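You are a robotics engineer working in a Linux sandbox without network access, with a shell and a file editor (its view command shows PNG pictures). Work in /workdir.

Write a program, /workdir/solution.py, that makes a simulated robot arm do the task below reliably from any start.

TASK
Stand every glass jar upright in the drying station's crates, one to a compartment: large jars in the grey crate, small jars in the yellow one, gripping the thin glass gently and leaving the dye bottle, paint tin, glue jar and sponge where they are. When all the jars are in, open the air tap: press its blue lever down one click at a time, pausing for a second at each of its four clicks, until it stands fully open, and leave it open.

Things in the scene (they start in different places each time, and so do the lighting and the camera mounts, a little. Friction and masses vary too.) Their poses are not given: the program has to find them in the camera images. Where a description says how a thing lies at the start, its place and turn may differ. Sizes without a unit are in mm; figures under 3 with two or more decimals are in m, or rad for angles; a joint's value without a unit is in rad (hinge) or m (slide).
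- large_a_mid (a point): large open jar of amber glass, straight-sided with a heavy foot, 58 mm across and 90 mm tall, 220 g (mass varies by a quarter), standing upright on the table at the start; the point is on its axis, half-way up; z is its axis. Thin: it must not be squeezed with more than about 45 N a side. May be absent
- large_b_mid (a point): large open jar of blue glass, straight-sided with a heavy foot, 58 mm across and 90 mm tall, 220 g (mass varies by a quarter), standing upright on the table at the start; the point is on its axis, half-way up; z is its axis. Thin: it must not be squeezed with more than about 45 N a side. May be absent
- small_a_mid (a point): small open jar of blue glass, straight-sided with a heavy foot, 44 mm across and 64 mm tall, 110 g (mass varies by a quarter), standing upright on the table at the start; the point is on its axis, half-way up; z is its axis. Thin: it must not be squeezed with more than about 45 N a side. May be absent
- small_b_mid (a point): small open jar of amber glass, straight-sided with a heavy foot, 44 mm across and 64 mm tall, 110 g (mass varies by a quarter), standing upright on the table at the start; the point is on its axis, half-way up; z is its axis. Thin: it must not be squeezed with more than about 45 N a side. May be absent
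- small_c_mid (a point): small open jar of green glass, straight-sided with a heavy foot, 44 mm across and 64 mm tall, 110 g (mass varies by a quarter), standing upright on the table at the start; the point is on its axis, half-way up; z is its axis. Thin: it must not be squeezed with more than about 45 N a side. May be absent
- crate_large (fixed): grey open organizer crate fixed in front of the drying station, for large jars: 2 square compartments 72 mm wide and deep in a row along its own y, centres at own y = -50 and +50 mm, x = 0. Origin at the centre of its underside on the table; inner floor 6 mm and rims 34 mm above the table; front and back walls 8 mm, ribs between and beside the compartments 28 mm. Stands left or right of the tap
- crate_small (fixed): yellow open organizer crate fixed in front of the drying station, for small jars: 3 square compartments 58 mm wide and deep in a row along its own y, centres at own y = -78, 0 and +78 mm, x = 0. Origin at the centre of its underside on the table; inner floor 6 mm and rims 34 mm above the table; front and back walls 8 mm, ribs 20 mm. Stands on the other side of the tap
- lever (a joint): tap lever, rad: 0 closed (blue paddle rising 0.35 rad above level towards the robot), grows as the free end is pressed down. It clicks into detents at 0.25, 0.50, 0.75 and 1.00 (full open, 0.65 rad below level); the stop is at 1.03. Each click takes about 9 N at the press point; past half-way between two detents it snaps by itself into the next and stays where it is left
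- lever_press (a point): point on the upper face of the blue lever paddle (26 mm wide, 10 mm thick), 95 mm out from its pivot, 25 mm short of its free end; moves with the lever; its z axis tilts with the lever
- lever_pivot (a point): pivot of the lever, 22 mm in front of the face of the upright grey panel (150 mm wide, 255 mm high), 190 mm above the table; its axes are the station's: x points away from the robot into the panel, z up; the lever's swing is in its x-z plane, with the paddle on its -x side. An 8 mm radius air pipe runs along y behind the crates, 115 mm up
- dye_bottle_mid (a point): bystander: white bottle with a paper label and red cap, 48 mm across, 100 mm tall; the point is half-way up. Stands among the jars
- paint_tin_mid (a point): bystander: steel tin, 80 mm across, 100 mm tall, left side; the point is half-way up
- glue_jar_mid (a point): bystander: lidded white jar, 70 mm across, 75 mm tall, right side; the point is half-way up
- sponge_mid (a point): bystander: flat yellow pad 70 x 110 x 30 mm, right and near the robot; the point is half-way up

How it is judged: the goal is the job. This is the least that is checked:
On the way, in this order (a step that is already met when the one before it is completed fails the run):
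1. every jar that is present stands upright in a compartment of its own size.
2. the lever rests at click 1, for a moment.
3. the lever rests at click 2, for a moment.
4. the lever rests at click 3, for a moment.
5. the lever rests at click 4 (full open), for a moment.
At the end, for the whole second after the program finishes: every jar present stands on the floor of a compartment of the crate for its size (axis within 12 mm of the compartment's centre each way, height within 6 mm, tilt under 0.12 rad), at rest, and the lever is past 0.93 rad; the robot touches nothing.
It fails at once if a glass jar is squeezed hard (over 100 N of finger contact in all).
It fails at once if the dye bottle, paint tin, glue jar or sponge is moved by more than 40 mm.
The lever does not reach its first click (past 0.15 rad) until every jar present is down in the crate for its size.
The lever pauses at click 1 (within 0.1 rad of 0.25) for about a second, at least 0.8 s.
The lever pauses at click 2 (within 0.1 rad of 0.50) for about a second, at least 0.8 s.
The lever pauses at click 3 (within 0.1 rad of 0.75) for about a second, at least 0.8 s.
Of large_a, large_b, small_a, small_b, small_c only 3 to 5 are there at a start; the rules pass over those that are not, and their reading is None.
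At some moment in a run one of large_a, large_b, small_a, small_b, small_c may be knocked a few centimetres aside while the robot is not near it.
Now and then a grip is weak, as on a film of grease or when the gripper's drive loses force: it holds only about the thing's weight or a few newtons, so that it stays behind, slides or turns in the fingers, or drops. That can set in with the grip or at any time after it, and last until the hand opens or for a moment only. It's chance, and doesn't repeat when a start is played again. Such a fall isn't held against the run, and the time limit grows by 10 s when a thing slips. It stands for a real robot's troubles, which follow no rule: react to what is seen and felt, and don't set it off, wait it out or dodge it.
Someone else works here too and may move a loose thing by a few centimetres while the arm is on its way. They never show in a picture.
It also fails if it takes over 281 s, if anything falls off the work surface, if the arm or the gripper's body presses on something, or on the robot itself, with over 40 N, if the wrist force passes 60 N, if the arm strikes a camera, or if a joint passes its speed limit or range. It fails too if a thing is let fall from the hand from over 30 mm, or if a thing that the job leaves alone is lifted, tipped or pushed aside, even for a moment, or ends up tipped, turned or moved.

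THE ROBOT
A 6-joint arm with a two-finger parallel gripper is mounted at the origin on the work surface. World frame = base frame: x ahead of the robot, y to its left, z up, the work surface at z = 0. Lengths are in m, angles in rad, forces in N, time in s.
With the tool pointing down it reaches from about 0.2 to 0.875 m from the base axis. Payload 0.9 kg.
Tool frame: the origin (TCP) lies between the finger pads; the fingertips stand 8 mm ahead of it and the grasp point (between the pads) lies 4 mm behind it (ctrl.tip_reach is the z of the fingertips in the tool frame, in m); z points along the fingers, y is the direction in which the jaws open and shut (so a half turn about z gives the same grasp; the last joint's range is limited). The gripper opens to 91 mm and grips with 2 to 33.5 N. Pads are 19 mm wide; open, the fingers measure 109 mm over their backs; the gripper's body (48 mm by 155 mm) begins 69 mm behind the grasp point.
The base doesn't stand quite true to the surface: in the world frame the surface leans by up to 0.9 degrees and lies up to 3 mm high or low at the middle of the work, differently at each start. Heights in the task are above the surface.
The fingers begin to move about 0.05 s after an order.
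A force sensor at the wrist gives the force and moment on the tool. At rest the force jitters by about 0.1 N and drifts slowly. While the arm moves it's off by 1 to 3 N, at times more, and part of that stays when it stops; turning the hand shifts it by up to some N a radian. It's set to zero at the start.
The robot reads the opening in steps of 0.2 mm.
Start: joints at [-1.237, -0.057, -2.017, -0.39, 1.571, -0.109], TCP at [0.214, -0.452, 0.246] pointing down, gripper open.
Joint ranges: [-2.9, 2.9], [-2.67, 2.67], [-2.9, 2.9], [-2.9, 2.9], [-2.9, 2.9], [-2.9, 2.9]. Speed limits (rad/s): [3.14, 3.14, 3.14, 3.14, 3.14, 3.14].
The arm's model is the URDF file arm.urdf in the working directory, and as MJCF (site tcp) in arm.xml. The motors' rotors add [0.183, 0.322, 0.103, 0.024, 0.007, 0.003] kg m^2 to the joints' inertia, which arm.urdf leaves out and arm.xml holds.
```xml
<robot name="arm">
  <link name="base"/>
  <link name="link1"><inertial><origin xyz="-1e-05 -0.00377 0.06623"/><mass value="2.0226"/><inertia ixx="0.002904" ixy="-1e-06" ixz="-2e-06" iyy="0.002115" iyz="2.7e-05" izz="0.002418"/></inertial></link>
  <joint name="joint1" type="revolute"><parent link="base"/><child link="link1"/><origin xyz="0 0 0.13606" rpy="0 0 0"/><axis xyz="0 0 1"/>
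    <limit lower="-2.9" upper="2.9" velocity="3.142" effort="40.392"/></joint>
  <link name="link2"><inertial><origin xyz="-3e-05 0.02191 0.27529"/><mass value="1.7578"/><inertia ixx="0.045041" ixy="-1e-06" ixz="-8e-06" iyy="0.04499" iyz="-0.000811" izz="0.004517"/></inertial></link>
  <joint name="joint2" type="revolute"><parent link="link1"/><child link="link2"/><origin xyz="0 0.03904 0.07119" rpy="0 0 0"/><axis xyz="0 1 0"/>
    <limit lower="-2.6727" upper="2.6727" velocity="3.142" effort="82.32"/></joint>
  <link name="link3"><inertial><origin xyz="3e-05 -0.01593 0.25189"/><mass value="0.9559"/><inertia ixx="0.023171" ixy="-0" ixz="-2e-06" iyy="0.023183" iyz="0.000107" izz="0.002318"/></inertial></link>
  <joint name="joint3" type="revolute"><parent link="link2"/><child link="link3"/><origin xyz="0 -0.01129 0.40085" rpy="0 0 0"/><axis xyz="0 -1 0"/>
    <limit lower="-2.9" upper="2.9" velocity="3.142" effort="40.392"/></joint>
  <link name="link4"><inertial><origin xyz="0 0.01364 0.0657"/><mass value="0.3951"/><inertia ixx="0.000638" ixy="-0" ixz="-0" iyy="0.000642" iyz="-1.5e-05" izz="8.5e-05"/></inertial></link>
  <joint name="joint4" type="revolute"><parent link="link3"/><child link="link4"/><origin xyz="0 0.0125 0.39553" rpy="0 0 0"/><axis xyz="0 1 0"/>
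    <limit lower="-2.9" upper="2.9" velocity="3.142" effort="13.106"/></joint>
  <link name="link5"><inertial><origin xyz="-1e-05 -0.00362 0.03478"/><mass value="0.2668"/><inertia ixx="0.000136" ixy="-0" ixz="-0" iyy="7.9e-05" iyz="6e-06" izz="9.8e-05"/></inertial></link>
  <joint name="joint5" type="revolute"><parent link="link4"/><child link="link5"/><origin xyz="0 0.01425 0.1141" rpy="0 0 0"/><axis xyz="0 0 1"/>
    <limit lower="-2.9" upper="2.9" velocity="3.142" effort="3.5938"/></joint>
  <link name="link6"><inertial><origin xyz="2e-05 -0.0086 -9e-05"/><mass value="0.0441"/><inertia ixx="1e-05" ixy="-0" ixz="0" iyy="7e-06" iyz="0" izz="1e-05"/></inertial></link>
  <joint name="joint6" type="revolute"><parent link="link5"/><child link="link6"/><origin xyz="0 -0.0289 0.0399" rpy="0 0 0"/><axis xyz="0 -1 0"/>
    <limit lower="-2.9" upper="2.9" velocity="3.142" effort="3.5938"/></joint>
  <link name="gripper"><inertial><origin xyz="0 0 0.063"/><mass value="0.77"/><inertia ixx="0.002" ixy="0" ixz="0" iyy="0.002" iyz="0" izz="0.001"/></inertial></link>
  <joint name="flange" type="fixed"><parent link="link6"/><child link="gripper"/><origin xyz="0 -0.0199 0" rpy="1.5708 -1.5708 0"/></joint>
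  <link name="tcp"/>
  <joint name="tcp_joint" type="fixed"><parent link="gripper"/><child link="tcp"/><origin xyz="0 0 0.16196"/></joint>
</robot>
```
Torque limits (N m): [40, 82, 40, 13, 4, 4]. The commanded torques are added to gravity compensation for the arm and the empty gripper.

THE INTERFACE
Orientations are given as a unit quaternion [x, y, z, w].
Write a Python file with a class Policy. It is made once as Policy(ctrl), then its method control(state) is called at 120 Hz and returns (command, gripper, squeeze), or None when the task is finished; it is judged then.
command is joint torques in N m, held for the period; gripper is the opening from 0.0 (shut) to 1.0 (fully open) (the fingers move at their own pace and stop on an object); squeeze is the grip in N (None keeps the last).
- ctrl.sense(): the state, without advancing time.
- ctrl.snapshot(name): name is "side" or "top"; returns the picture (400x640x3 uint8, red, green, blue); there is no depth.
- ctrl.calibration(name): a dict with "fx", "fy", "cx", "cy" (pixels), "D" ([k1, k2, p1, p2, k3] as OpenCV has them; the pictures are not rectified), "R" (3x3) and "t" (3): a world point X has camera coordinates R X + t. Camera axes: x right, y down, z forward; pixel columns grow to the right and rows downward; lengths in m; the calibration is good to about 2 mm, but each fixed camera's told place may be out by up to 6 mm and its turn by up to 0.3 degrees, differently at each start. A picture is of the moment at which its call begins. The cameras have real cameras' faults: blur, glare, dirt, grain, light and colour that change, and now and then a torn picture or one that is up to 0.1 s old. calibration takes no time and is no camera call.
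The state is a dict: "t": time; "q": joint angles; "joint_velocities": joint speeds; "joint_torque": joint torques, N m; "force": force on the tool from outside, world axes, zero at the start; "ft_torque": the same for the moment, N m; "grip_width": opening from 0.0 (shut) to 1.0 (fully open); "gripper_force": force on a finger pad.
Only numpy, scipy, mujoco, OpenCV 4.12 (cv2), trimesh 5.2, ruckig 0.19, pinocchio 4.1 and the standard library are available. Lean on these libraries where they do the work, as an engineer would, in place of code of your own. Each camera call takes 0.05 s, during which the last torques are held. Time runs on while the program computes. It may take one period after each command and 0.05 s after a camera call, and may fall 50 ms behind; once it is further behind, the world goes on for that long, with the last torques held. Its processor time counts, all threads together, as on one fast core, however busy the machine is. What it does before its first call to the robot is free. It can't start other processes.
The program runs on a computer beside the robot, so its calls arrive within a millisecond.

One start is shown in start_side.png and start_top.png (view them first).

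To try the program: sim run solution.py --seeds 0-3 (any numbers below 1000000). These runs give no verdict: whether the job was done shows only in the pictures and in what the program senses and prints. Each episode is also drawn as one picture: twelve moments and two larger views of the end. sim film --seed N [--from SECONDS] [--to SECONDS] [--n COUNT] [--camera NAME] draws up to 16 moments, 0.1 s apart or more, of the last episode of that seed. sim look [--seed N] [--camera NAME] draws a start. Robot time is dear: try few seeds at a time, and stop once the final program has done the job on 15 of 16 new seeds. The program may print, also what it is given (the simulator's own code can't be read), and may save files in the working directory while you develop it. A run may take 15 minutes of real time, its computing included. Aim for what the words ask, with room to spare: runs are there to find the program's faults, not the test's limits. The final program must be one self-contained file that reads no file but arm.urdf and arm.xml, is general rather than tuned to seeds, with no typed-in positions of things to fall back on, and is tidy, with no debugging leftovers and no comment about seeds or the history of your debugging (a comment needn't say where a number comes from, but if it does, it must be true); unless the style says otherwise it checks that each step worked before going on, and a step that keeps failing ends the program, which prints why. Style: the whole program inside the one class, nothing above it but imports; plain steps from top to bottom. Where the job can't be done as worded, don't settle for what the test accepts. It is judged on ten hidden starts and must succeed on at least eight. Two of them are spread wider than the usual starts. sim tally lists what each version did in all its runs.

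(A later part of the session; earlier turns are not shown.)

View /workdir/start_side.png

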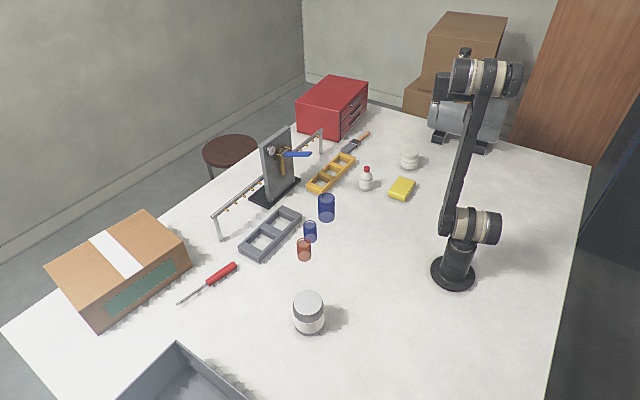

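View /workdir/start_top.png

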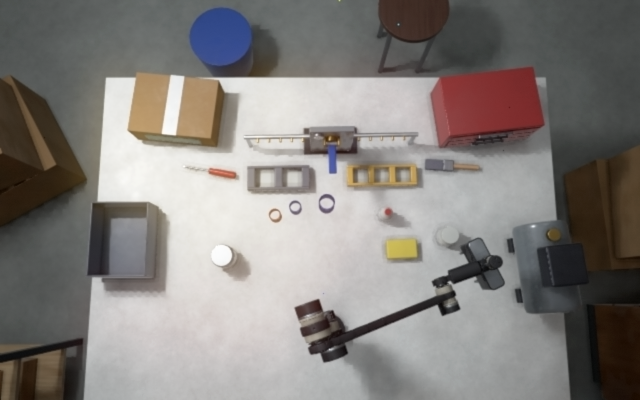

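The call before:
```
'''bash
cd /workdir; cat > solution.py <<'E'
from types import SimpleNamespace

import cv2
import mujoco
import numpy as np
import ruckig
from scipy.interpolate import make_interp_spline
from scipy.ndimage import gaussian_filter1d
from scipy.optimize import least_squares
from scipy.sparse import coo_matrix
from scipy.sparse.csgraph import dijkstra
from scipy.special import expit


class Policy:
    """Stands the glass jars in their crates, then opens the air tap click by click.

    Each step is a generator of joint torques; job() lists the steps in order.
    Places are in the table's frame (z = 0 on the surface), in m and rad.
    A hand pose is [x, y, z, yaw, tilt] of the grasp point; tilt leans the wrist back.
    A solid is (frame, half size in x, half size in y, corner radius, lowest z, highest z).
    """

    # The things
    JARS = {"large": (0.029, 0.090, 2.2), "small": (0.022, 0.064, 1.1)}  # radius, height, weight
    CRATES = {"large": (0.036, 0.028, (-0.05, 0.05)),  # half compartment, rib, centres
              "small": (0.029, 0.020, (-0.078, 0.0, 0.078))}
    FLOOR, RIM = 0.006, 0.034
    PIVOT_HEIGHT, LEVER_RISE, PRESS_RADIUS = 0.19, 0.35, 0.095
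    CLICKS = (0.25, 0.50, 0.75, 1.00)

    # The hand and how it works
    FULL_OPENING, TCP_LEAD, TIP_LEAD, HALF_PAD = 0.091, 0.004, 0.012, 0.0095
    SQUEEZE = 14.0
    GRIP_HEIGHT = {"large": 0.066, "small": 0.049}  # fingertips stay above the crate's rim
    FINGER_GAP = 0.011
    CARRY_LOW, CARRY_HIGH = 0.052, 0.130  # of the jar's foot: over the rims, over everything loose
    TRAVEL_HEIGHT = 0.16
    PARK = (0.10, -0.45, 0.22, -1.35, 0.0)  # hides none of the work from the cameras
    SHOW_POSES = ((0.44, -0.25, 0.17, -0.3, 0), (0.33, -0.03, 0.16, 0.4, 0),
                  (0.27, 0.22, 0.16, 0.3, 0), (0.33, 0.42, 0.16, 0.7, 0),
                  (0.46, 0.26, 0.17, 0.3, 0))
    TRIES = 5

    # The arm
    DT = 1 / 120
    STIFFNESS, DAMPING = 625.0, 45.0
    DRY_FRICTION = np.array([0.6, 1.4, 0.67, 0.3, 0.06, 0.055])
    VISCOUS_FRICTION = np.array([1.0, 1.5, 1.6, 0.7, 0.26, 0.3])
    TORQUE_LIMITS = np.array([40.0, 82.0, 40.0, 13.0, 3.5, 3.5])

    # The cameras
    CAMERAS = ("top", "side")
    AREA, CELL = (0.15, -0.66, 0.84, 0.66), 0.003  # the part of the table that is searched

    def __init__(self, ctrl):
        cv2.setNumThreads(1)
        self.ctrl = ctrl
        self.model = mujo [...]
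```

View /workdir/z.png

View /workdir/z2.png

```text
0 3 [ 0.029 -0.135] 4.0 0.6 ['l 25 t0.0 43', 's 25 t0.0 58', 's 22 t0.0 30']
1 5 [-0.023 -0.021] 4.3 0.6 ['l 25 t0.0 44', 's 25 t0.0 58', 's 25 t0.0 34', 'l 25 t0.0 42', 's 25 t0.0 31']
2 5 [ 0.088 -0.015] 3.5 0.6 ['l 25 t0.0 41', 's 25 t0.0 46', 's 25 t0.0 34', 'l 25 t0.0 27', 's 25 t0.0 34']
3 5 [-0.002 -0.004] 3.7 0.9 ['s 25 t0.0 75', 'l 25 t0.0 54', 's 25 t0.0 30', 'l 25 t0.0 42', 's 23 t0.0 33']
4 5 [-0.037  0.011] 3.4 0.7 ['l 25 t0.0 62', 's 25 t0.0 65', 's 25 t0.0 34', 's 25 t0.0 31', 'l 25 t0.0 42']
5 3 [ 0.041 -0.012] 4.8 0.3 ['l 25 t0.0 58', 'l 25 t0.0 42', 's 24 t0.0 132']
6 5 [-0.008  0.033] 3.8 1.0 ['s 25 t0.0 105', 'l 25 t0.0 59', 's 25 t0.0 34', 's 24 t0.0 34', 'l 25 t0.0 42']
7 4 [-0.026  0.014] 4.1 0.5 ['s 25 t0.0 70', 'l 25 t0.0 54', 's 25 t0.0 34', 's 25 t0.0 32']
8 4 [ 0.021 -0.003] 4.2 0.5 ['s 25 t0.0 46', 's 25 t0.0 34', 'l 25 t0.0 105', 'l 25 t0.0 42']
9 5 [ 0.035 -0.089] 3.7 0.5 ['s 25 t0.0 42', 'l 25 t0.0 60', 'l 25 t0.0 42', 's 25 t0.0 34', 's 25 t0.0 31']
10 5 [-0.012  0.046] 3.9 0.6 ['l 25 t0.0 51', 's 25 t0.0 55', 's 25 t0.0 34', 's 25 t0.0 34', 'l 25 t0.0 42']
11 3 [-0.019  0.007] 3.9 0.5 ['s 25 t0.0 69', 's 25 t0.0 34', 's 22 t0.0 31']
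12 4 [-0.049  0.003] 3.9 0.4 ['l 25 t0.0 74', 's 25 t0.0 55', 's 25 t0.0 34', 'l 25 t0.0 42']
13 5 [-0.087  0.007] 4.4 0.9 ['s 25 t0.0 65', 'l 25 t0.0 111', 's 23 t0.0 34', 's 12 t0.6 34']
14 5 [0.004 0.043] 4.1 0.6 ['s 25 t0.0 50', 'l 25 t0.0 125', 's 25 t0.0 34', 's 25 t0.0 32', 'l 25 t0.0 42']
15 5 [-0.022  0.007] 4.1 0.6 ['s 25 t0.0 55', 'l 25 t0.0 56', 's 25 t0.0 34', 'l 25 t0.0 42', 's 25 t0.0 34']
16 5 [-0.01  -0.018] 3.7 1.1 ['s 25 t0.0 40', 'l 25 t0.0 46', 's 24 t0.0 34', 'l 24 t0.0 29', 's 25 t0.0 34']
17 5 [-0.003 -0.017] 4.1 0.8 ['s 25 t0.0 63', 'l 25 t0.0 111', 's 23 t0.0 34', 's 12 t0.6 34']
18 4 [-0.013 -0.067] 3.8 0.6 ['s 25 t0.0 55', 'l 25 t0.0 38', 's 25 t0.0 34', 'l 19 t0.3 42']
19 3 [-0.046 -0.045] 3.5 0.4 ['s 25 t0.0 75', 'l 25 t0.0 62', 's 23 t0.0 34']
20 5 [-0.002 -0.018] 4.0 0.6 ['l 25 t0.0 85', 's 25 t0.0 70', 's 25 t0.0 26', 'l 25 t0.0 42', 's 24 t0.0 34']
21 3 [-0.021 -0.011] 4.3 0.4 ['s 25 t0.0 59', 'l 25 t0.0 93', 's 24 t0.0 34']
22 3 [-0.061 -0.006] 3.6 0.4 ['l 25 t0.0 81', 's 25 t0.0 66', 'l 24 t0.0 42']
23 3 [-0.026 -0.004] 3.5 0.3 ['s 25 t0.0 61', 's 25 t0.0 34', 's 25 t0.0 34']
24 5 [-0.03  -0.019] 3.7 0.9 ['s 25 t0.0 65', 'l 25 t0.0 46', 's 25 t0.0 34', 's 25 t0.0 34', 'l 25 t0.0 41']
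25 3 [0.008 0.007] 3.9 0.6 ['s 25 t0.0 195', 'l 24 t0.0 33', 's 24 t0.0 34']
26 3 [-0.063  0.015] 4.9 0.5 ['s 24 t0.0 32', 's 25 t0.0 32', 'l 19 t0.3 154']
27 4 [-0.124 -0.069] 4.1 0.6 ['l 25 t0.0 62', 'l 25 t0.0 29', 's 25 t0.0 108', 's 24 t0.0 34']
28 4 [-0.033 -0.018] 3.6 0.6 ['l 25 t0.0 48', 'l 25 t0.0 35', 's 25 t0.0 60', 's 23 t0.0 34']
29 4 [-0.008 -0.027] 3.8 0.6 ['l 25 t0.0 60', 'l 25 t0.0 26', 's 25 t0.0 146', 's 23 t0.0 34']
30 5 [-0.006  0.022] 3.9 0.7 ['s 25 t0.0 123', 'l 25 t0.0 35', 'l 25 t0.0 36', 's 25 t0.0 34', 's 25 t0.0 34']
31 5 [0.022 0.011] 4.3 1.1 ['s 25 t0.0 60', 'l 25 t0.0 65', 's 24 t0.0 34', 's 23 t0.0 34', 'l 19 t0.3 42']
32 4 [-0.017 -0.03 ] 3.8 0.8 ['l 25 t0.0 44', 's 25 t0.0 38', 'l 24 t0.0 37', 's 25 t0.0 34']
33 4 [ 0.    -0.027] 3.4 0.4 ['l 25 t0.0 47', 's 25 t0.0 60', 's 25 t0.0 34', 'l 25 t0.0 42']
34 3 [-0.015 -0.023] 4.0 0.5 ['l 25 t0.0 34', 's 25 t0.0 209', 's 24 t0.0 34']
35 5 [-0.02   0.023] 4.0 0.6 ['s 25 t0.0 74', 'l 25 t0.0 42', 'l 25 t0.0 42', 's 25 t0.0 34', 's 25 t0.0 34']
36 5 [-0.028  0.016] 3.8 0.6 ['s 25 t0.0 59', 's 25 t0.0 34', 's 25 t0.0 33', 'l 25 t0.0 61', 'l 25 t0.0 42']
37 4 [ 0.037 -0.03 ] 3.9 0.7 ['l 25 t0.0 59', 's 25 t0.0 63', 'l 25 t0.0 42', 's 23 t0.0 34']
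38 5 [-0.013 -0.028] 3.5 0.6 ['l 25 t0.0 50', 's 25 t0.0 49', 's 25 t0.0 34', 'l 25 t0.0 42', 's 25 t0.0 34']
39 3 [-0.018 -0.038] 3.7 0.3 ['s 25 t0.0 75', 'l 25 t0.0 32', 's 25 t0.0 34']
```

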